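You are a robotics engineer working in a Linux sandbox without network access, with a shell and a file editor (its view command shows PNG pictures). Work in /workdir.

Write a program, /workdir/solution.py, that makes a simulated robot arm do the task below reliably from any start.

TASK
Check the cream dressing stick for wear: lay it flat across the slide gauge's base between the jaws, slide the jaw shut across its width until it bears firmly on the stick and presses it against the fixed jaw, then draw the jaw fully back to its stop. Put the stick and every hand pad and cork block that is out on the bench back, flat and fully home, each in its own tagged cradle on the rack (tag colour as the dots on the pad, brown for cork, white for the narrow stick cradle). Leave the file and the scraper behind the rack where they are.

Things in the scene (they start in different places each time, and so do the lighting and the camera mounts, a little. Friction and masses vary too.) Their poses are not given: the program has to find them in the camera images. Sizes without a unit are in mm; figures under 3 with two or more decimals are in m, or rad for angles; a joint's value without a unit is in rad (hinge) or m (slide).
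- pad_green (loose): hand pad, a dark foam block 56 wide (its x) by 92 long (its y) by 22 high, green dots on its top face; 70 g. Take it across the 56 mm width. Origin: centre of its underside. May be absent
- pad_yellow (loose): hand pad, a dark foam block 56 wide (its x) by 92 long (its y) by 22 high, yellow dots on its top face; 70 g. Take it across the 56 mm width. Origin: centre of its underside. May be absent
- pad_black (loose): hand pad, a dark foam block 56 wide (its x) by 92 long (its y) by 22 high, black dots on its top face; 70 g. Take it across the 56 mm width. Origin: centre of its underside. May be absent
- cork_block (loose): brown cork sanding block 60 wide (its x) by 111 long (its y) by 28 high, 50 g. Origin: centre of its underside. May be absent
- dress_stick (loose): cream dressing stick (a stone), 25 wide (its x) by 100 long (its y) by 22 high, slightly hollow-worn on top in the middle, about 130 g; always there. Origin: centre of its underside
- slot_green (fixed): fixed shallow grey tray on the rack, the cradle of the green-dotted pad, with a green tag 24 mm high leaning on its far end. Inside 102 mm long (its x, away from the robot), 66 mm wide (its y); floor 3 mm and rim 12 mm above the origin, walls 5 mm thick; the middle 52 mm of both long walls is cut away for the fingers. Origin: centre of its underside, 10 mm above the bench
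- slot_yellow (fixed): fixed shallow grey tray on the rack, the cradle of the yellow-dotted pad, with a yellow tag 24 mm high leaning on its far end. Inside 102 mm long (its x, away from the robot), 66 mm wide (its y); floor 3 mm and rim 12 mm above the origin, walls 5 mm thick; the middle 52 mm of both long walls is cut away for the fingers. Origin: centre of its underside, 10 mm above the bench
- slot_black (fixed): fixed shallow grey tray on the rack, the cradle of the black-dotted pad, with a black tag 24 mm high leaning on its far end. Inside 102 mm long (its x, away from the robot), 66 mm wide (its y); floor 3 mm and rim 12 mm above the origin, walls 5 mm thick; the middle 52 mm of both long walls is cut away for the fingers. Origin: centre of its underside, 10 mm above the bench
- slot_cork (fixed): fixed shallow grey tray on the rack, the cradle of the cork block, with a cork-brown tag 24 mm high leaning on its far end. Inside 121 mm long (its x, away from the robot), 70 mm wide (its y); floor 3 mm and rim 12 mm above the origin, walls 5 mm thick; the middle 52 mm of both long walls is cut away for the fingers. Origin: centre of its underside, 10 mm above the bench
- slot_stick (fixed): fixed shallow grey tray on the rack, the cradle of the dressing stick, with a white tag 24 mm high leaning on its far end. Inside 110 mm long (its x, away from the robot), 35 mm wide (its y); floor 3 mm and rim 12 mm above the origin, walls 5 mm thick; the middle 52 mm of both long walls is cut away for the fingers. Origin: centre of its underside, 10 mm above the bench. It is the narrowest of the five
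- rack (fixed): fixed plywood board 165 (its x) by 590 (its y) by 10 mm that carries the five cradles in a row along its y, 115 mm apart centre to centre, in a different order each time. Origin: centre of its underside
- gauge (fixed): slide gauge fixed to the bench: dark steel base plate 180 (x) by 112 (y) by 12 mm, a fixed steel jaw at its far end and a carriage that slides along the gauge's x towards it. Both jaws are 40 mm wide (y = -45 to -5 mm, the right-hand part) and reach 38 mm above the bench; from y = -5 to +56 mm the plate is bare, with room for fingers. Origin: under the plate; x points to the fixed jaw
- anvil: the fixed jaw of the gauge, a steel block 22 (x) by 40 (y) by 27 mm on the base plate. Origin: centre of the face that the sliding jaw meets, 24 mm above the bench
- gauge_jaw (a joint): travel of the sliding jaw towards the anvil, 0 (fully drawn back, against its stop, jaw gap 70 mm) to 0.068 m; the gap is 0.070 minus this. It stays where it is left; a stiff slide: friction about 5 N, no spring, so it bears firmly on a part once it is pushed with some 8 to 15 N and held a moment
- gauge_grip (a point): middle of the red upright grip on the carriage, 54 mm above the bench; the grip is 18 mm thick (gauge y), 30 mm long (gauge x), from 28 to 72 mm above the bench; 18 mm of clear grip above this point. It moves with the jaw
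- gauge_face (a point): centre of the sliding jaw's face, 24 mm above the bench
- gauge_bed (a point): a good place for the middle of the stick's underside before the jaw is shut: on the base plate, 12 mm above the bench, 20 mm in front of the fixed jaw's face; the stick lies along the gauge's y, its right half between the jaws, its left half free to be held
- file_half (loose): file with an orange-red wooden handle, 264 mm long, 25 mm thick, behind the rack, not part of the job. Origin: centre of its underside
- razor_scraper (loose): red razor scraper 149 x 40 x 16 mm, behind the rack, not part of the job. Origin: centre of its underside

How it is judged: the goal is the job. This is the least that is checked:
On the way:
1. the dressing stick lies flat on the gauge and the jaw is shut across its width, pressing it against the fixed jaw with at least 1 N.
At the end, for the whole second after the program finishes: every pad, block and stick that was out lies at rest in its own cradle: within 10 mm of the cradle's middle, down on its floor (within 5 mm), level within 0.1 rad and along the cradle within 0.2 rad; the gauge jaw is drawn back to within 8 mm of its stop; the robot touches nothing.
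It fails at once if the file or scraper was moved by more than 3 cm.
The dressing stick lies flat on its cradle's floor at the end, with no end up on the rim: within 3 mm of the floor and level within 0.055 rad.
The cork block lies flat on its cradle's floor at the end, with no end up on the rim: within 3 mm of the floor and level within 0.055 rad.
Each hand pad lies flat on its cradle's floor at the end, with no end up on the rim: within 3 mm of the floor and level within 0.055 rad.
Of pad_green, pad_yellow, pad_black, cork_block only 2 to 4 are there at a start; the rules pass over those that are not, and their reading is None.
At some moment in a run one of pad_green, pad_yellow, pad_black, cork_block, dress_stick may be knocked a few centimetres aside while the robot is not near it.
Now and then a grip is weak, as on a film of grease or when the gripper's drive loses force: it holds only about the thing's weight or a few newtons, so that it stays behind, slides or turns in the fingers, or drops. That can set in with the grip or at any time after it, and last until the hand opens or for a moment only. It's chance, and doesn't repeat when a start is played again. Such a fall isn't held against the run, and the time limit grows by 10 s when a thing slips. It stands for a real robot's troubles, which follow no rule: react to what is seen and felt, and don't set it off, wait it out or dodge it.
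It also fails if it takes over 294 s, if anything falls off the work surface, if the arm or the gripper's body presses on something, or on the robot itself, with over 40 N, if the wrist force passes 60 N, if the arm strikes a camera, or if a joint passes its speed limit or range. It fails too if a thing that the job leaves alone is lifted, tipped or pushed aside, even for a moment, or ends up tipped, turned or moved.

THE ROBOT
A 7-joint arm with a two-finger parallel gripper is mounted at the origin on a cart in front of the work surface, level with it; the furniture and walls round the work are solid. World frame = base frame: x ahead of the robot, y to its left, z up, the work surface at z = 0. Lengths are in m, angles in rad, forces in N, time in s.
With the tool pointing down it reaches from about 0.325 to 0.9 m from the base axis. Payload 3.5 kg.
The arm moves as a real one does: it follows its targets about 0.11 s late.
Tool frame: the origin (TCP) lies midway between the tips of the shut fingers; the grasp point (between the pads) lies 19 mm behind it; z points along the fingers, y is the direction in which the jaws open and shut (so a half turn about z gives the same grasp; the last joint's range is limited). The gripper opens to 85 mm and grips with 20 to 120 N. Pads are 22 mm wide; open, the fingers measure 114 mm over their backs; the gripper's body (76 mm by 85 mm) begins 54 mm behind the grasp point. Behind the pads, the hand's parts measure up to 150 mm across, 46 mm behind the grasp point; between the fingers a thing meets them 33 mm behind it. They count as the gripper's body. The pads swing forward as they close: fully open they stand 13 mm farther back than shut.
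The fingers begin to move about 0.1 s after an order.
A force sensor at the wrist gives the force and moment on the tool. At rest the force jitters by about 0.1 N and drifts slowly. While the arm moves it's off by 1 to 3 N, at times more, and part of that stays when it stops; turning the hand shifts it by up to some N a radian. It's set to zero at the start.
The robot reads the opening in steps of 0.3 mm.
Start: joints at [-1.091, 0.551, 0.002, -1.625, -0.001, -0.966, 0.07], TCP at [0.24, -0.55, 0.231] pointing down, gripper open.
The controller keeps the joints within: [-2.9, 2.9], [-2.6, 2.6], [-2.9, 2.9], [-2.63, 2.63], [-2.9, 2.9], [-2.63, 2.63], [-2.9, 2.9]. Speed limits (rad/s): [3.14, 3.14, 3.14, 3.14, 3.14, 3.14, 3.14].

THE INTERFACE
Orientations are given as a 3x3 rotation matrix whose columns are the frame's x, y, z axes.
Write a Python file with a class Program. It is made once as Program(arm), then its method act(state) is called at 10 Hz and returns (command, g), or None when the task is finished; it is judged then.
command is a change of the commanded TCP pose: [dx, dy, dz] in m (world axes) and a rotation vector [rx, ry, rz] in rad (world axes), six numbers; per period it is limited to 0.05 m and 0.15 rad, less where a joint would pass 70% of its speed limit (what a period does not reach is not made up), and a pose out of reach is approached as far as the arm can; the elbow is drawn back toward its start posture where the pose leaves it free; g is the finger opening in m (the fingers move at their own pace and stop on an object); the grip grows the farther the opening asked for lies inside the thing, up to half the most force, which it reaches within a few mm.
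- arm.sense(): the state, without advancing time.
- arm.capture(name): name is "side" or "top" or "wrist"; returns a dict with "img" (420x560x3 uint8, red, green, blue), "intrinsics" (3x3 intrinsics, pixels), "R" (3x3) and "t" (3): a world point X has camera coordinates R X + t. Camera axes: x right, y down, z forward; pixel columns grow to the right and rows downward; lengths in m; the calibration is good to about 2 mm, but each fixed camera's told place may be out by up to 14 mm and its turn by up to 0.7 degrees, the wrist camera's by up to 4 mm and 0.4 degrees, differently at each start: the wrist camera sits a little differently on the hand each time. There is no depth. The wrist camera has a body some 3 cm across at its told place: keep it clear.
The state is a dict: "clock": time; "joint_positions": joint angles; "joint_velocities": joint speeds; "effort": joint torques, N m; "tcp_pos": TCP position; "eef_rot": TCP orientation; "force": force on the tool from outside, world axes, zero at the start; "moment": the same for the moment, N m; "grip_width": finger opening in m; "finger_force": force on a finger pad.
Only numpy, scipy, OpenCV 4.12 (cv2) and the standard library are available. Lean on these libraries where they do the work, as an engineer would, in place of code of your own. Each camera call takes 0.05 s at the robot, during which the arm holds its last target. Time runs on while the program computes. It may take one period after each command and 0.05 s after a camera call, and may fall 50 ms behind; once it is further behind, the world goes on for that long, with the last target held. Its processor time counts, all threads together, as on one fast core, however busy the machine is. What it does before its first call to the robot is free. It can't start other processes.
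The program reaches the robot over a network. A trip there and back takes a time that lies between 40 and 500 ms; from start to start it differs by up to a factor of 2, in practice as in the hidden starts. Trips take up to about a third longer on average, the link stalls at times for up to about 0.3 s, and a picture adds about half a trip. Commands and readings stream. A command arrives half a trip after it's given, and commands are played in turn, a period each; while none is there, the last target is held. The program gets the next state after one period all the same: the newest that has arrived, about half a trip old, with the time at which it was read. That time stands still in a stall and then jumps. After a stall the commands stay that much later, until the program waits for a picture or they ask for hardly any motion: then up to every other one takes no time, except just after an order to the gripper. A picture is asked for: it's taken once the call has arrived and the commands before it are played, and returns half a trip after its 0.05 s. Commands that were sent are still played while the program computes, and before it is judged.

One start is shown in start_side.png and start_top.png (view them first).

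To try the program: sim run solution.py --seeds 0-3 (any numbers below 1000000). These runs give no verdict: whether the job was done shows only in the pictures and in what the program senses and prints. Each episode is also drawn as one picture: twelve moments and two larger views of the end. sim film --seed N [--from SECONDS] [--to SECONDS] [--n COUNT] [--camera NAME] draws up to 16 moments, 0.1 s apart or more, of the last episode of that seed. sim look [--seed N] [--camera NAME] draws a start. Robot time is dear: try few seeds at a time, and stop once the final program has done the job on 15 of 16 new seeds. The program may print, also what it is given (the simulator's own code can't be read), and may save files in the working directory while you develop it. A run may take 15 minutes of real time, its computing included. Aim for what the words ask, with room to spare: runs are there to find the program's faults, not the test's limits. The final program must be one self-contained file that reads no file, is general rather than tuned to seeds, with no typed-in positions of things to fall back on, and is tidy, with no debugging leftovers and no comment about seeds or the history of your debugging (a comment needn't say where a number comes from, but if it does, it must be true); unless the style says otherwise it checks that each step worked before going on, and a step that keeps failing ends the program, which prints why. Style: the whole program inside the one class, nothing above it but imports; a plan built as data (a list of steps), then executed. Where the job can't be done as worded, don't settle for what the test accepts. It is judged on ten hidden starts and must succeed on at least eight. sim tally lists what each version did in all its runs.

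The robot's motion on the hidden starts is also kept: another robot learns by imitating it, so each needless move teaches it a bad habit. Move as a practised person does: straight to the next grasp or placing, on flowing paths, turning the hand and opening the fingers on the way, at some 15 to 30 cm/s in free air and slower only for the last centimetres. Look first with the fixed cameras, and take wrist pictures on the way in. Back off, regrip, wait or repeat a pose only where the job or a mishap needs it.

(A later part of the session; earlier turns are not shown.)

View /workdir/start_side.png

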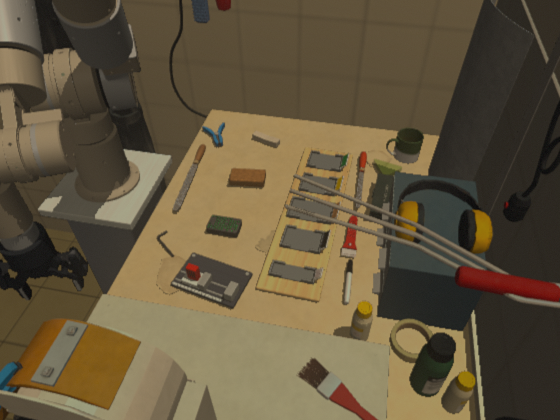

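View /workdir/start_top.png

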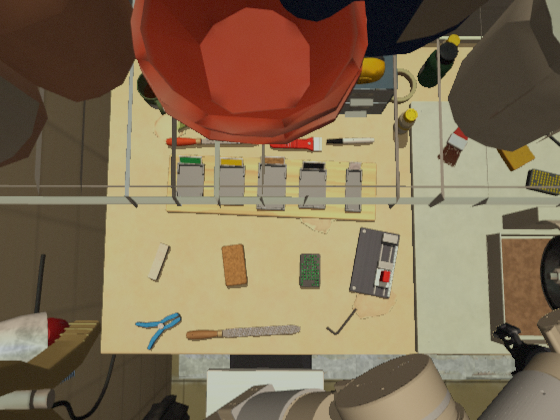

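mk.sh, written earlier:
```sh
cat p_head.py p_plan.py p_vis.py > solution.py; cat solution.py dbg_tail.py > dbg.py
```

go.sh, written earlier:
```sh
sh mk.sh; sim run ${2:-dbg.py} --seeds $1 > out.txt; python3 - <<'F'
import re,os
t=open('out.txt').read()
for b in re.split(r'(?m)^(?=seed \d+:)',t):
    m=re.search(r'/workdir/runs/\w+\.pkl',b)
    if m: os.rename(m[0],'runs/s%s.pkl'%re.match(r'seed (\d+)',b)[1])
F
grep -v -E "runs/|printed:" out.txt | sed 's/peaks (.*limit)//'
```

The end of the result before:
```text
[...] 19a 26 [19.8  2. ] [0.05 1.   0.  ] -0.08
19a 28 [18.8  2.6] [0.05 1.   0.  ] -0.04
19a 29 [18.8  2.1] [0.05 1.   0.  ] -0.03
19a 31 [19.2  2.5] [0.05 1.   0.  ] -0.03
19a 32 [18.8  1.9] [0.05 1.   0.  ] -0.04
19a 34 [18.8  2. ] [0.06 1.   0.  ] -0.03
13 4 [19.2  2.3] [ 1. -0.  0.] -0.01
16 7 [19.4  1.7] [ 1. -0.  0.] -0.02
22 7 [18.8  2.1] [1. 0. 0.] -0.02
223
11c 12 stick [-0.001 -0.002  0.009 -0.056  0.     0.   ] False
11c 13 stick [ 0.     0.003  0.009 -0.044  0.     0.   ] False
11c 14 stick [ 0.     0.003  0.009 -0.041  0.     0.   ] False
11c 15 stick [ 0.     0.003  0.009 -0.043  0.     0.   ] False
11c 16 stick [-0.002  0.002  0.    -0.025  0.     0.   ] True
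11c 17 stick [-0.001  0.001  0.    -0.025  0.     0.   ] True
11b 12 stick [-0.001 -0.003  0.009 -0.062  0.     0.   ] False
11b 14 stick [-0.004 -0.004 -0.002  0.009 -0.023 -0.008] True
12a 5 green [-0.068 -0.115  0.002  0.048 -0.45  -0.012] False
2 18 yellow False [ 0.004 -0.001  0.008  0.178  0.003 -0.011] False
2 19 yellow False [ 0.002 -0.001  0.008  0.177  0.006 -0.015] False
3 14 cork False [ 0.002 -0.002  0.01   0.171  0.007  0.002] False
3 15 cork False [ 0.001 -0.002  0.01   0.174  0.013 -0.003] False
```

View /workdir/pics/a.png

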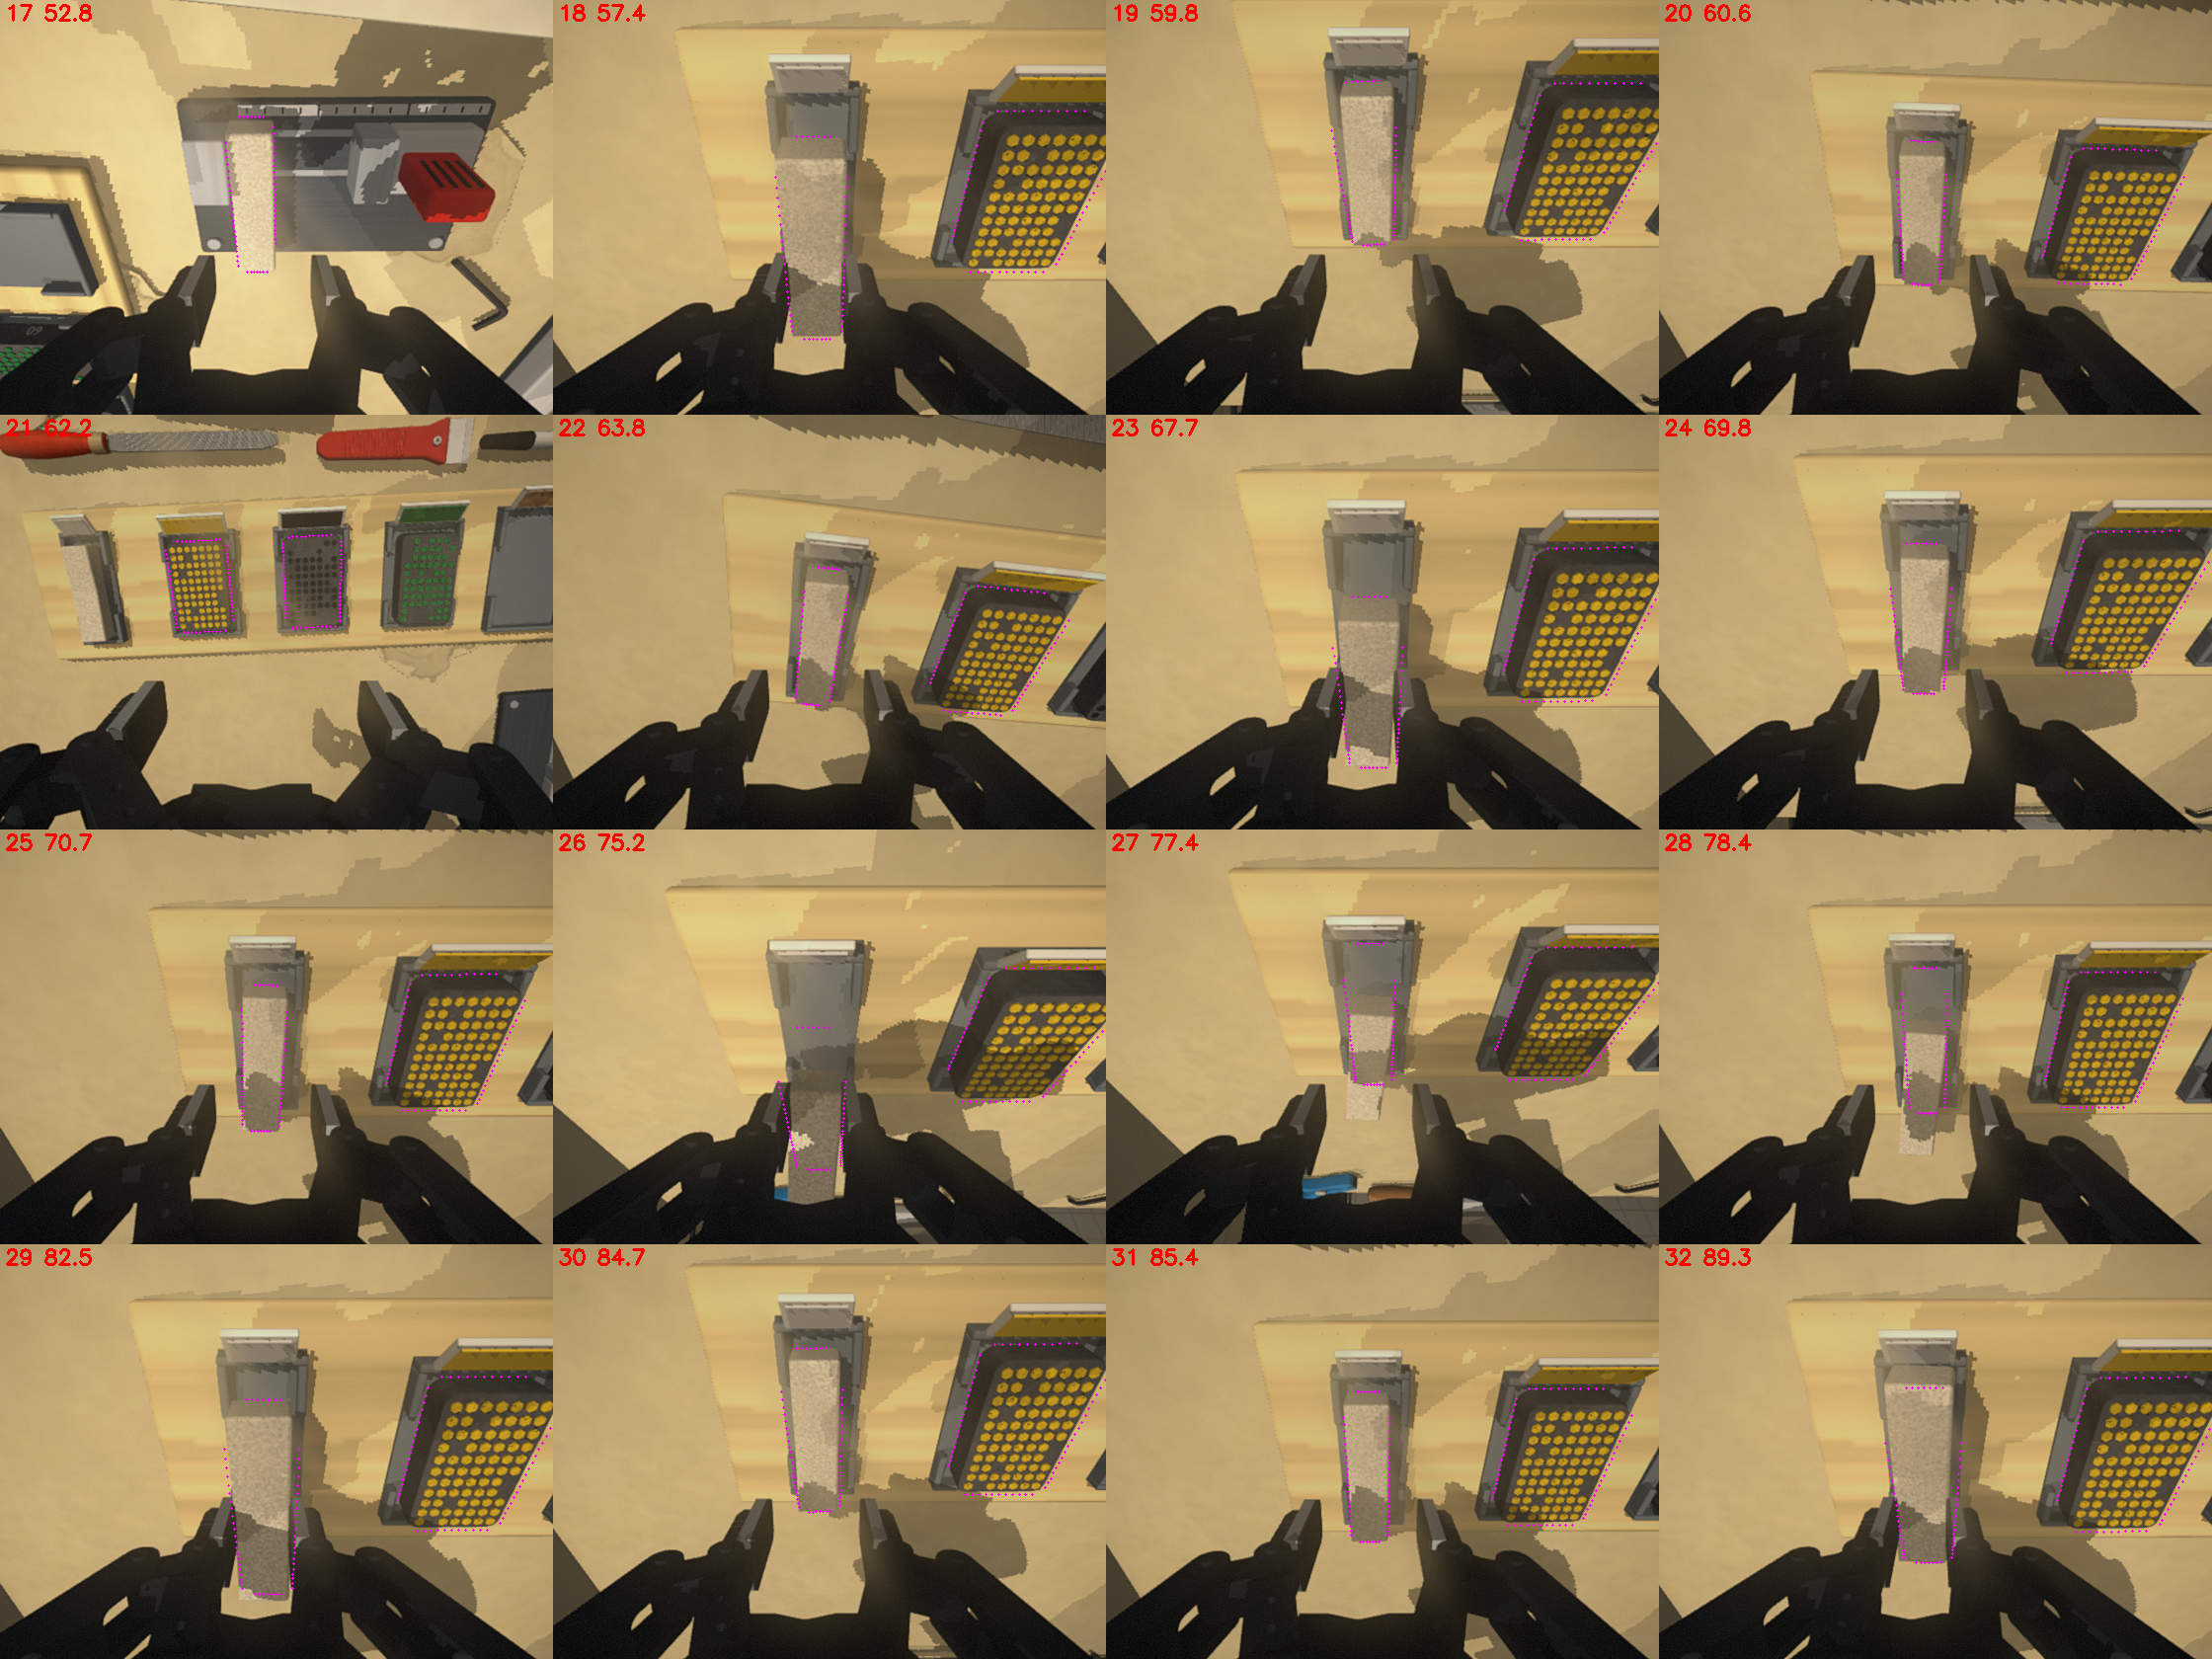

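```bash
cd /workdir && cat p_head.py p_plan.py
```

```bash
cd /workdir && cat p_vis.py | head -420
```

```bash
cd /workdir && cat p_vis.py | tail -n +421; cat t17.py; cat go.sh mk.sh; wc -l solution.py
```

```text
from itertools import accumulate, product
from types import SimpleNamespace

import cv2
import numpy as np
from scipy.ndimage import uniform_filter1d
from scipy.optimize import linear_sum_assignment
from scipy.sparse.csgraph import breadth_first_order, connected_components
from scipy.spatial.distance import cosine
from scipy.spatial.transform import Rotation


class Program:
    """Gauges the dressing stick and puts it, the pads and the cork block into their cradles.

    A pose is (x, y, z, yaw, pitch, roll). A thing's frame lies in the middle of its
    underside, x along its length. The hand's frame lies at the TCP, x towards the wrist
    camera and z up the fingers; the hand's pitch is called its lean.
    """

    # Length, width and height. A cradle's inside is 10 mm longer and wider than its thing.
    SIZE = {"green": (0.092, 0.056, 0.022), "yellow": (0.092, 0.056, 0.022),
            "black": (0.092, 0.056, 0.022), "cork": (0.111, 0.060, 0.028),
            "stick": (0.100, 0.025, 0.022)}
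    TIPPED_STICK = (0.100, 0.021, 0.025)
    PAD_TINT = {"green": (-0.1, -0.3), "yellow": (-0.4, 0.07), "black": (0.17, 0.02)}  # blue, red
    DOT_GRID = np.array([11, 7])
    DOT_PITCH = np.array([0.00783, 0.00726])
    DOT_HEIGHT = 0.021
    BOARD = (0.165, 0.590, 0.010)
    CRADLE_PITCH, CRADLE_FLOOR, CRADLE_RIM = 0.115, 0.013, 0.022

    # The gauge, in its own frame; GRIP_X holds with the jaw at its stop.
    PLATE = (0.180, 0.112, 0.012)
    GRIP = (0.030, 0.018, 0.044)
    ANVIL_X, GRIP_X, JAW_Y, GRIP_FOOT = 0.060, -0.0495, -0.025, 0.028

    # A fingertip's outline in the hand's frame, fully open: front, inner face, end.
    FINGERTIP = (0.0088, 0.0432, 0.013)

    BENCH = ((0.54, 0.0), (0.2, 0.38))             # middle and half extent of the area searched
    FLAT = (0.03, 0.03, 0, 0.3, 0, 0)              # spread of the pose of a thing lying flat
    ASKEW = (0.03, 0.03, 0.008, 0.3, 0.12, 0.1)    # and of one that may lie on something

    # The arm: each joint's axis and the offset to the next, and the shoulder's height.
    AXES = np.array([[0, 0, 1], [0, 1, 0], [0, 0, 1], [0, -1, 0], [0, 0, 1], [0, -1, 0], [0, 0, 1.0]])
    LINKS = np.array([[0, 0.1172, 0], [0, 0, 0.5265], [0, -0.0943, 0], [0, 0, 0.3921],
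                      [0, -0.0643, 0], [0, 0, 0.3379], [0, 0, 0]])
    SHOULDER = (0, 0, 0.3439)
    HOUSINGS = ((2, 0.066, (0.076, 0.04, 0.0)),    # elbow and wrist: link, radius, rings along it
                (4, 0.046, (0.06, -0.02, -0.1)))
    POSTURE_PULL = np.array([0.03, 0.07, 0.45, 0.84, 0.57, 0.38, -0.03])   # per second
    START = (0.24, -0.55, 0.231)                   # the TCP's first target

    # Boxes the arm stays out of, margins included: the left wall, the heat gun and the mallet
    # that hang on it at elbow height, the tool chest and the ear defenders on top of that.
    KEEP_OUT = np.array([[[-1, 0.425, -1], [2, 1, 2]],
                         [[0.12, 0.32, 0.36], [0.34, 1, 0.74]],
                         [[0.275, 0.28, 0.64], [0.365, 1, 0.725]],
                         [[0.85, -0.35, 0], [2, 0.05, 0.23]],
                         [[0.87, -0.32, 0], [2, -0.17, 0.285]]])

    LEANS = (0.0, 0.15, 0.3, 0.4, 0.5, 0.56, 0.62)  # leaning the hand takes the elbow off the wall
    HOOK_LEAN, HOOK_OPENING = 0.68, 0.05
    TIP_ROLL = 0.9                                 # a stick on its side falls flat beyond 0.72
    FAST, NEAR, SLOW, GENTLE = 0.26, 0.13, 0.045, 0.03   # speeds, m/s
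    CARRY = 0.056                                  # height of a carried thing's underside
    HOVER = 0.08                                   # height of the empty hand over a thing
    OVER_GRIP = 0.092                              # and over the red grip
    ATTEMPTS = 6

    class Mishap(Exception):
        """A step did not work."""

    def __init__(self, arm):
        cv2.setNumThreads(1)
        self.arm = arm
        self.state = self.target = self.posture = None
        self.opening = 0.085
        self.hurried = False                       # the speed limit may have cut a command short
        self.mount = self.mount_error = None
        self.rack = self.order = self.gauge = self.travel = None
        self.things = {}                           # name -> last known pose
        self.measured = set()                      # what the wrist camera has seen
        self.unsettled = set()                     # things that may not lie flat on the bench
        self.hollow = None                         # where the stick's top faces if it lies on a side
        self.held = self.in_hand = self.held_width = None
        self.free_force = np.zeros(3)
        angles = np.linspace(0, 2 * np.pi, 20, endpoint=False)
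        ring = np.c_[np.cos(angles), np.ones(20), np.sin(angles)]
        self.housings = [(link, np.concatenate([ring * [radius, side, radius] for side in sides]))
                         for link, radius, sides in self.HOUSINGS]
        self.commands = self.run()

    def act(self, state):
        self.state = state
        self.hurried |= bool(np.abs(state["joint_velocities"]).max() > 1.95)
        return next(self.commands, None)

    # ------------------------------------------------------------------ the plan

    def make_plan(self):
        """Work from right to left, so that there is room to draw a thing away from the wall."""
        plan = [("open_jaw",)] if self.travel > 0.038 else []
        for name in sorted(self.things, key=lambda name: self.things[name][1]):
            if name == "stick":
                plan += [("lay_in_gauge",), ("shut_jaw",), ("open_jaw",)]
            plan.append(("stow", name))
        return plan + [("check_rack",)]

    def run(self):
        self.target = self.pose(*self.START, yaw=self.hand()[3])
        self.posture = np.array(self.state["joint_positions"])
        try:
            self.view("wrist")
            self.overview()
            for step in self.make_plan():
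                yield from self.execute(*step)
            print("Done: the stick is gauged and everything is in its cradle.")
        except self.Mishap as mishap:
            print(f"Giving up: {mishap}")

    def execute(self, action, *args):
        title = " ".join((action, *args))
        for _ in range(self.ATTEMPTS):
            try:
                return (yield from getattr(self, action)(*args))
            except self.Mishap as mishap:
                print(f"{self.state['clock']:.1f} s, {title}: {mishap}")
            yield from self.let_go()
        raise self.Mishap(f"{title} failed {self.ATTEMPTS} times")

    # ------------------------------------------------------------------ the steps

    def stow(self, name):
        offsets = (0.0, 0.008, -0.008, 0.014, -0.014, 0.024, -0.024)
        if not (yield from self.pick(name, self.cradle(name), offsets, lambda: self.is_home(name))):
            return
        yield from self.put(name, "rack", lambda: self.cradle(name))
        yield from self.move(self.above(self.target, self.HOVER), self.NEAR)
        view = yield from self.look()
        seen = self.update(view, name, 0, self.ASKEW)
        if not seen or self.things[name][2] > self.CRADLE_RIM + 0.005:   # the fit may have caught the tag
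            self.things[name] = self.cradle(name)
            seen = self.update(view, name, 0, self.FLAT + self.pose(roll=0.1))
        if not seen or not self.is_home(name):
            raise self.Mishap("it is not fully home")

    def lay_in_gauge(self):
        if (yield from self.pick("stick", self.bed(), (-0.011, -0.018, -0.026, -0.033), self.between_jaws)):
            yield from self.put("stick", "gauge", self.bed)
        yield from self.go_over(self.above(self.compose(self.bed(), self.pose(-0.01)), self.OVER_GRIP), 0.046)
        view = yield from self.look()
        if not self.update(view, "stick", 0.02, self.FLAT) or not self.between_jaws():
            raise self.Mishap("the stick does not lie between the jaws")
        self.unsettled.discard("stick")

    def shut_jaw(self):
        if not self.between_jaws():
            yield from self.open_jaw()
            yield from self.lay_in_gauge()
        width = self.SIZE["stick"][1]
        gap = 0.07 - (yield from self.slide_jaw(0.07 - width, force=9.5, hold=6))
        if not -0.0017 < gap - width < 0.005:
            self.measured.discard("stick")
            raise self.Mishap(f"the jaw stopped at a gap of {1000 * gap:.0f} mm")
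        print(f"The jaw bears on the stick at a gap of about {1000 * gap:.0f} mm.")

    def open_jaw(self):
        travel = yield from self.slide_jaw(0.0, force=-8.5, hold=0)
        if travel > 0.004:
            raise self.Mishap(f"the jaw stopped {1000 * travel:.0f} mm short of its stop")
        yield from self.release(0.046)

    def check_rack(self):
        """Withdraw to where the whole rack is in sight, and see that nothing has come out again."""
        yield from self.go_over(self.compose(self.rack, self.pose(-0.01, 0, 0.24)), 0.085)
        self.things = {name: self.cradle(name) for name in self.things}
        view = yield from self.look()
        strays = [name for name in self.things if not (self.update(view, name, 0, self.FLAT) and self.is_home(name))]
        for name in strays:
            self.update(view, name, 0.1, self.FLAT)
        for name in strays:
            yield from self.stow(name)

    # ------------------------------------------------------------------ the gauge

    def bed(self):
        """The stick's place in the gauge; midway between the jaws where their gap is narrow."""
        x = self.ANVIL_X - min(0.02, (0.07 - self.travel) / 2)
        return self.compose(self.gauge, self.pose(x, 0.006, self.PLATE[2], -np.pi / 2))

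    def between_jaws(self):
        offset = self.facing(self.relative(self.bed(), self.things["stick"]), 0)
        return "stick" in self.measured and np.all(abs(offset[:4]) < [0.018, 0.01, 0.005, 0.15])

    def jaw_grasp(self):
        """The fingers take the red grip by its ends, turned as they are for the stick."""
        return self.compose(self.grip_pose(self.travel), self.pose(z=0.024, yaw=-np.pi / 2))

    def slide_jaw(self, goal, force, hold):
        """Slide the jaw until it bears with the given force near the goal; returns its travel."""
        if self.held != "grip":
            if not self.covers(self.gauge, self.PLATE, self.target) or self.target[2] < self.OVER_GRIP - 0.005:
                yield from self.go_over(self.above(self.jaw_grasp(), self.OVER_GRIP), 0.046)
                yield from self.look()
            grasp, self.opening = self.jaw_grasp(), 0.046
            yield from self.move(self.above(grasp, self.OVER_GRIP + 0.003), self.FAST,
                                 self.above(grasp, 0.075), 1.5 * self.SLOW, grasp, self.NEAR)
            yield from self.grip("grip", self.GRIP[0])
        ahead, sign = self.matrix(self.gauge)[:3, 0], np.sign(force)

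        def travel_at(pose):
            return self.relative(self.grip_pose(0), pose)[0]

        def bears():
            return sign * (self.free_force - self.state["force"]) @ ahead > abs(force)

        try:
            near = self.target + np.r_[ahead * (goal + sign * 0.003 - travel_at(self.target)), 0, 0, 0]
            yield from self.move(near, 1.5 * self.SLOW)
            while not bears():
                if sign * (travel_at(self.target) - goal) > 0.014:
                    self.measured.discard("stick")
                    raise self.Mishap("the jaw meets nothing")
                self.check_hold()
                yield self.command(self.target + np.r_[ahead * sign * 0.0007, 0, 0, 0])
            yield from self.wait(hold)
        finally:
            self.travel = travel_at(self.hand())
        return self.travel

    # ------------------------------------------------------------------ picking and placing

    def pick(self, name, place, offsets, is_there):
        """Grasp a thing so that the arm can also put it down at a place; False if it lies there."""
        size = self.SIZE[name]
        for _ in range(6):
            grasp, opening = self.plan_grasp(name, self.things[name], place, offsets, 0.006)
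            drawing = grasp is None
            over = self.approach(self.hook(name, self.things[name], -0.015) if drawing else grasp)
            yield from self.go_over(over, self.HOOK_OPENING if drawing else opening)
            yield from self.locate(name)
            if self.hollow is None and is_there():
                return False
            if drawing:
                yield from self.draw_clear(name, place, offsets)
                continue
            grasp, opening = self.plan_grasp(name, self.things[name], place, offsets, 0.0, grasp[4] - 0.07)
            if grasp is not None and np.linalg.norm((self.approach(grasp) - self.target)[:3]) < 0.045:
                break
        else:
            raise self.Mishap("it cannot be brought within reach")
        if self.hollow is not None:
            grasp = self.raised(grasp, max(0.0, self.purchase(name, self.things[name], grasp) - 0.008))
        self.opening = opening
        turning = abs(grasp[3] - self.target[3]) > 0.3
        entry = self.raised(grasp, self.target[2] - grasp[2] if turning else size[2] + 0.012)
        cramped = name in self.unsettled or opening < size[1] + 0.01
        slow_from, speed = (size[2] + 0.004, self.GENTLE) if cramped else (0.008, self.SLOW)
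        yield from self.move(entry, self.NEAR, self.raised(grasp, slow_from), self.NEAR, grasp, speed, limit=10.0)
        self.unsettled.add(name)
        yield from self.grip(name, size[1], cramped)
        self.in_hand = self.squared(self.hand(), self.things[name])
        if self.hollow is not None and self.held_width < 0.0225:
            yield from self.turn_up_stick()
            raise self.Mishap("it lay on its side and had to be turned up")
        return True

    def turn_up_stick(self):
        """Stand the held stick on an edge at a free spot, past its tipping point, and let it fall flat."""
        side = np.sign(self.hollow @ self.matrix(self.target)[:3, 1])
        spots = [self.pose(self.gauge[0] - 0.03, self.gauge[1] + y, 0.009, side * np.pi / 2, 0, side * self.TIP_ROLL)
                 for y in np.arange(0.16, 0.38, 0.02)]
        around = self.lattice(np.linspace(-0.04, 0.1, 15), np.linspace(-0.06, 0.06, 13), [0])
        spot = min(spots, key=lambda spot: self.ground(spot[:3] + around, "stick", 0.0).sum())
        hand = self.pose_of(self.matrix(spot) @ np.linalg.inv(self.matrix(self.in_hand)))
        yield from self.go_over(self.above(hand, 0.09))
        self.free_force = np.array(self.state["force"])
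        yield from self.move(hand + self.pose(z=0.025), self.NEAR, hand + self.pose(z=0.006), self.GENTLE,
                             hand - self.pose(z=0.003), 0.008, touch=3.0)
        yield from self.release(self.held_width + 0.009)
        yield from self.move(self.compose(self.target, self.pose(z=0.04)), self.GENTLE)
        self.things["stick"] = self.pose(spot[0] + 0.018, spot[1], 0, -np.pi / 2)
< truncated lines 285-501 >
...m here or, if it is gone, from higher up."""
        view = yield from self.look()
        x, y = np.clip(self.things[name][:2], (0.46, -0.25), (0.66, 0.03))
        lookouts, reach = [self.pose(x, y, 0.22), self.pose(x - 0.07, y, 0.26)], 0.09
        while not (self.lies_tipped(view, name, reach) or self.update(view, name, reach, self.FLAT)):
            if self.update(view, name, reach, self.ASKEW):
                self.unsettled.add(name)
                break
            if not lookouts:
                raise self.Mishap("it is not in sight")
            yield from self.go_over(lookouts.pop(0), 0.085)
            view, reach = (yield from self.look()), 0.16
        if name in self.unsettled and self.hollow is None:
            self.settle(view, name)
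        for other, pose in self.things.items():
            if other != name and other not in self.unsettled and np.linalg.norm((pose - self.things[name])[:2]) < 0.14:
                self.update(view, other, 0.04, self.FLAT)

    def lies_tipped(self, view, name, reach):
        self.hollow = None
        if name == "stick":
            near = self.things[name] * [1, 1, 1, 1, 0, 0]
            near[2] = self.ground(near[:3], name, 0.0, tags=False)
            pose, hollow = self.find_tipped(view, near, reach)
            if self.is_ours(pose):
                self.things[name], self.hollow = pose, hollow
                self.unsettled.add(name)
        return self.hollow is not None

    def settle(self, view, name):
        """Find the height and tilt of a thing that was let go: it rests on what lies under it."""
        for _ in range(3):
            pose = self.things[name]
            footprint = self.to_world(pose, self.face(self.SIZE[name]) * [1.25, 1.67, 0])
            heights = self.ground(footprint, name, 0.002, tags=False)
            pose[2] = heights.mean()
            self.update(view, name, 0, self.FLAT + np.ptp(heights) * self.pose(z=0.4, pitch=6, roll=12))
            pose = self.things[name]
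            if pose[2] > heights.max() + 0.004:    # it only looks nearer: sink it along the line of sight
                ray = pose[:3] + [0, 0, self.SIZE[name][2]] - view.eye
                self.things[name] = self.pose(*pose[:3] + ray * (heights.max() - pose[2]) / ray[2], pose[3])

    def is_home(self, name):
        """Whether the thing lies level in its cradle, with no corner both over the rim and raised."""
        corners = self.corners(self.SIZE[name])[::2]
        offset = self.facing(self.relative(self.cradle(name), self.things[name]), 0)
        errors = self.to_world(offset, corners) - corners
        outward = np.max(errors[:, :2] * np.sign(corners[:, :2]), 1)
        on_rim = (outward > 0.0085) | ((outward > 0.0035) & (errors[:, 2] > 0.004))
        tilt = 0.06 if name in self.PAD_TINT else 0.15   # dots show it better than an outline does
        return not on_rim.any() and offset[2] < 0.006 and abs(offset[4:]).max() < tilt

    # ------------------------------------------------------------------ room for the hand and arm

    def ground(self, points, ignore, margin, tags=True):
        """The height of what lies under each point."""
        jaw = self.pose(self.ANVIL_X - 0.103 + self.travel, self.JAW_Y)
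        blocks = [(self.rack, self.BOARD), (self.gauge, self.PLATE),
                  (self.grip_pose(self.travel), np.add(self.GRIP, (0.002, 0.005, 0))),
                  (self.compose(self.gauge, self.pose(self.ANVIL_X + 0.011, self.JAW_Y)), (0.022, 0.045, 0.038)),
                  (self.compose(self.gauge, jaw), (0.066, 0.045, 0.038))]
        for name, (length, width, _) in self.SIZE.items():
            home = self.cradle(name)
            along = np.r_[self.matrix(home)[:3, 0], 0, 0, 0]
            wall = (length / 2 - 0.016, width + 0.02, self.CRADLE_RIM - self.CRADLE_FLOOR)
            blocks += [(home, (length + 0.02, width + 0.02, 0)),
                       (home + along * (0.026 + wall[0] / 2), wall), (home - along * (0.026 + wall[0] / 2), wall)]
            if tags:
                blocks.append((home + along * (length / 2 + 0.017), (0.018, width + 0.014, 0.032)))
        blocks += [(pose, self.SIZE[name]) for name, pose in self.things.items() if name != ignore]
        return np.max([self.covers(pose, np.add(size, 2 * margin), points) * (pose[2] + size[2])
                       for pose, size in blocks], 0)

    def hand_points(self, opening):
        """The low points of the fingertips, the knuckles, the gripper's body and the camera."""
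        half, tip = opening / 2, self.tip_setback(opening)
        left = np.r_[self.lattice([-0.011, 0, 0.011], [half, half + 0.008], tip + np.array([0, 0.01, 0.02])),
                     self.lattice([-0.019, 0, 0.019], [half, half + 0.02], [tip + 0.036]),
                     self.lattice([-0.019, 0, 0.019], [0.045, 0.06, 0.075], [0.065]),
                     self.lattice([-0.038, 0.038], [0, 0.02, 0.043], [0.073]),
                     self.lattice([0.06, 0.09], [0, 0.02], [0.128])]
        return np.r_[left, left * [1, -1, 1]]

    def lift_needed(self, hands, openings, ignore):
        """How much higher the hand must be to keep 2.5 mm above everything but the ignored thing."""
        points = np.concatenate([self.to_world(hand, self.hand_points(opening))
                                 for hand, opening in product(hands, openings)])
        return np.max(self.ground(points, ignore, 0.0025) + 0.0025 - points[:, 2])

    def arm_frames(self, joints):
        """Origins and orientations of the seven links; the last origin is the TCP."""
        turns = Rotation.from_rotvec(self.AXES * joints[:, None]).as_matrix()
        turns = np.array(list(accumulate(turns, np.matmul)))
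        links = np.einsum("jab,jb->ja", turns, self.LINKS)
        return self.SHOULDER + np.cumsum(links, 0) - links, turns

    def follow(self, poses, durations):
        """Predict the joints along a route; yields the leg, the joints and their greatest speed.

        They move as the controller moves them: as little as they can, with a slow pull towards
        the start posture. So where the elbow stands depends on the way the hand came.
        """
        joints = np.array(self.state["joint_positions"])
        for leg, duration in enumerate(durations):
            count = int(duration / 0.25) + 1
            for pose in np.linspace(poses[leg], poses[leg + 1], count + 1)[1:]:
                origins, turns = self.arm_frames(joints)
                axes = np.einsum("jab,jb->ja", turns, self.AXES)
                jacobian = np.hstack([np.cross(axes, origins[-1] - origins), axes]).T
                turn = cv2.Rodrigues(self.matrix(pose)[:3, :3] * [-1, 1, -1] @ turns[-1].T)[0].ravel()
                pull = (self.posture - joints) * self.POSTURE_PULL * duration / count
                error = np.concatenate([pose[:3] - origins[-1], turn]) - jacobian @ pull
                change = pull + jacobian.T @ np.linalg.solve(jacobian @ jacobian.T + 1e-6 * np.eye(6), error)
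                joints = joints + change
                yield leg, joints, abs(change).max() / max(duration / count, 0.12)

    def rehearse(self, stops, via=(), dwell=0.9):
        """The arm's least distance from KEEP_OUT while it dwells at the stops of a route from here.

        Without dwelling, the whole way counts. -1 where the arm cannot follow.
        """
        poses = np.array([self.target, *via, *np.repeat(stops, 2, 0)])
        durations = self.durations(poses, self.FAST)
        durations[len(via) + 1::2] = dwell
        room = np.inf
        for leg, joints, _ in self.follow(poses, durations):
            if joints[3] > -0.55 or abs(joints[6]) > 2.8:
                return -1.0
            if not dwell or (leg > len(via) and (leg - len(via)) % 2):
                room = min(room, self.clearance(joints))
            if dwell and room < -0.03:
                break
        return room

    def clearance(self, joints):
        origins, turns = self.arm_frames(joints)
        points = np.concatenate([origins[link] + rings @ turns[link].T for link, rings in self.housings])[:, None]
        gaps = np.maximum(self.KEEP_OUT[:, 0] - points, points - self.KEEP_OUT[:, 1])
        return np.min(np.linalg.norm(np.maximum(gaps, 0), axis=2) + np.minimum(gaps.max(2), 0))

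    # ------------------------------------------------------------------ moving

    def command(self, pose):
        turn = Rotation.from_matrix(self.matrix(pose)[:3, :3] @ self.matrix(self.target)[:3, :3].T)
        change = np.r_[pose[:3] - self.target[:3], turn.as_rotvec()]
        self.target = pose.copy()
        return change, self.opening

    def wait(self, periods):
        for _ in range(periods):
            yield self.command(self.target)

    def durations(self, poses, speeds):
        """The time for each leg, within the hand's speed, its turning rate and the elbow's."""
        ways = np.diff(poses, axis=0)
        wrists = np.array([self.to_world(pose, self.LINKS[5]) - self.SHOULDER for pose in poses])
        upper, fore = self.LINKS[[1, 3], 2]
        bends = np.arccos(np.clip((np.sum(wrists ** 2, 1) - upper ** 2 - fore ** 2) / (2 * upper * fore), -1, 1))
        return np.max([np.linalg.norm(ways[:, :3], axis=1) / speeds, np.linalg.norm(ways[:, 3:], axis=1) / 1.2,
                       abs(np.diff(bends)) / 0.9], 0)

    def move(self, *legs, touch=None, limit=30.0, opening=None):
        """Flow through pose, speed, pose, speed, ... with rounded corners.

        With touch, an upward force of that size ends the move, and so does the loss of the grip.
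        A force over the limit is a mishap. A new opening is taken on the second leg, once the
        fingers are clear.
        """
        poses = np.array([self.target, *legs[::2]])
        durations = self.durations(poses, legs[1::2])
        stretch = np.ones(len(durations))
        for leg, _, speed in self.follow(poses, durations):
            stretch[leg] = max(stretch[leg], speed / 1.5)
        times = np.r_[0, np.cumsum(durations * stretch + 1e-6)]
        window = np.linspace(-0.3, 0, 31)
        for now in np.arange(0.1, times[-1] + 0.4, 0.1):
            if opening is not None and now >= times[min(1, len(times) - 2)]:
                self.opening = opening
            yield self.command(np.array([np.interp(now + window, times, axis).mean() for axis in poses.T]))
            push = self.state["force"] - self.free_force
            if touch and (push[2] > touch or (self.held and not self.feels_grip())):
                yield self.command(self.above(self.target, self.hand()[2]))
                return
            if limit:
                if np.linalg.norm(push) > limit:
                    yield self.command(self.above(self.target, self.hand()[2] + 0.003))
                    raise self.Mishap("the hand struck something")
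                self.check_hold()

    def go_over(self, goal, opening=None):
        """Rise, and cross to a pose above the bench, round the red grip and the wall tools."""
        start = self.target
        height = self.HOVER - 0.015
        if self.held in self.things:
            height = start[2] + self.CARRY - self.compose(start, self.in_hand)[2]
        elif min(np.linalg.norm((pose - self.grip_pose(self.travel))[:2]) for pose in (start, goal)) < 0.04:
            height = self.OVER_GRIP
        route = [self.above(start, max(height, start[2])), goal]
        detours = []
        for shift in np.arange(0, 0.2, 0.04):
            middle = (route[-2] + goal) / 2 - self.pose(y=shift)
            detours.append((self.rehearse([*route[:-1], middle, goal], dwell=0.0) - 0.05 * shift, middle))
            if detours[-1][0] > -0.005:
                break
        route.insert(-1, max(detours, key=lambda detour: detour[0])[1])
        legs = [part for pose in route for part in (pose, self.FAST)]
        legs[1] = self.NEAR
        yield from self.move(*legs, opening=opening)

    def grip(self, name, width, gently=False):
        while gently and self.opening > width:
            self.opening -= 0.003
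            yield from self.wait(1)
            if np.linalg.norm(self.state["force"] - self.free_force) > 18:
                raise self.Mishap("the fingers jam on it")
        self.opening = width + 0.001
        yield from self.wait(2)
        rise = 0.0004 if name in self.things else 0.0   # the pads swing forward and push a thing down
        for squeeze in (0.001, 0.003, 0.008):
            self.opening = width - squeeze
            yield self.command(self.target + self.pose(z=rise))
        for _ in range(12):
            before = self.state["grip_width"], self.state["clock"]
            yield from self.wait(1)
            now = self.state["grip_width"]
            if now < width - 0.0005 and abs(now - before[0]) < 0.001 and self.state["clock"] > before[1]:
                break
        if not -0.0065 < now - width < 0.005:
            raise self.Mishap(f"the fingers closed to {1000 * now:.0f} mm")
        self.held, self.held_width = name, now

    def feels_grip(self):
        return self.state["finger_force"] > 0.1

    def check_hold(self):
        """Follow the held thing, and notice when the fingers close on air."""
        if self.held is None:
            return
        if self.state["grip_width"] < max(self.held_width - 0.0035, self.opening + 0.0007):
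            name, self.held = self.held, None
            if name in self.things:
                self.things[name][2] = self.ground(self.things[name][:3], name, 0.0)
            raise self.Mishap("it slipped from the fingers")
        if self.held in self.things and self.feels_grip():
            self.things[self.held] = self.compose(self.hand(), self.in_hand)

    def release(self, opening):
        if self.held in self.things:
            pose = self.compose(self.target, self.in_hand)
            self.things[self.held] = self.above(pose, self.ground(pose[:3], self.held, 0.0))
        self.held, self.opening = None, opening
        for _ in range(12):
            yield from self.wait(1)
            if self.state["grip_width"] > opening - 0.008:
                break

    def let_go(self):
        """After a mishap: stop pressing, set down what is still held and open the fingers."""
        if np.linalg.norm(self.state["force"] - self.free_force) > 5:
            yield from self.move(np.r_[self.hand()[:3], self.target[3:]], self.FAST, limit=None)
        if self.held in self.things:
            corners = self.to_world(self.compose(self.target, self.in_hand), self.corners(self.SIZE[self.held]))
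            fall = np.min(corners[:, 2] - self.ground(corners, self.held, 0.005))
            yield from self.move(self.above(self.target, self.target[2] - max(0.0, fall - 0.002)), self.SLOW,
                                 touch=4.0, limit=None)
        if self.held or self.state["finger_force"] > 2:
            yield from self.release(min(0.085, self.state["grip_width"] + 0.016))
```

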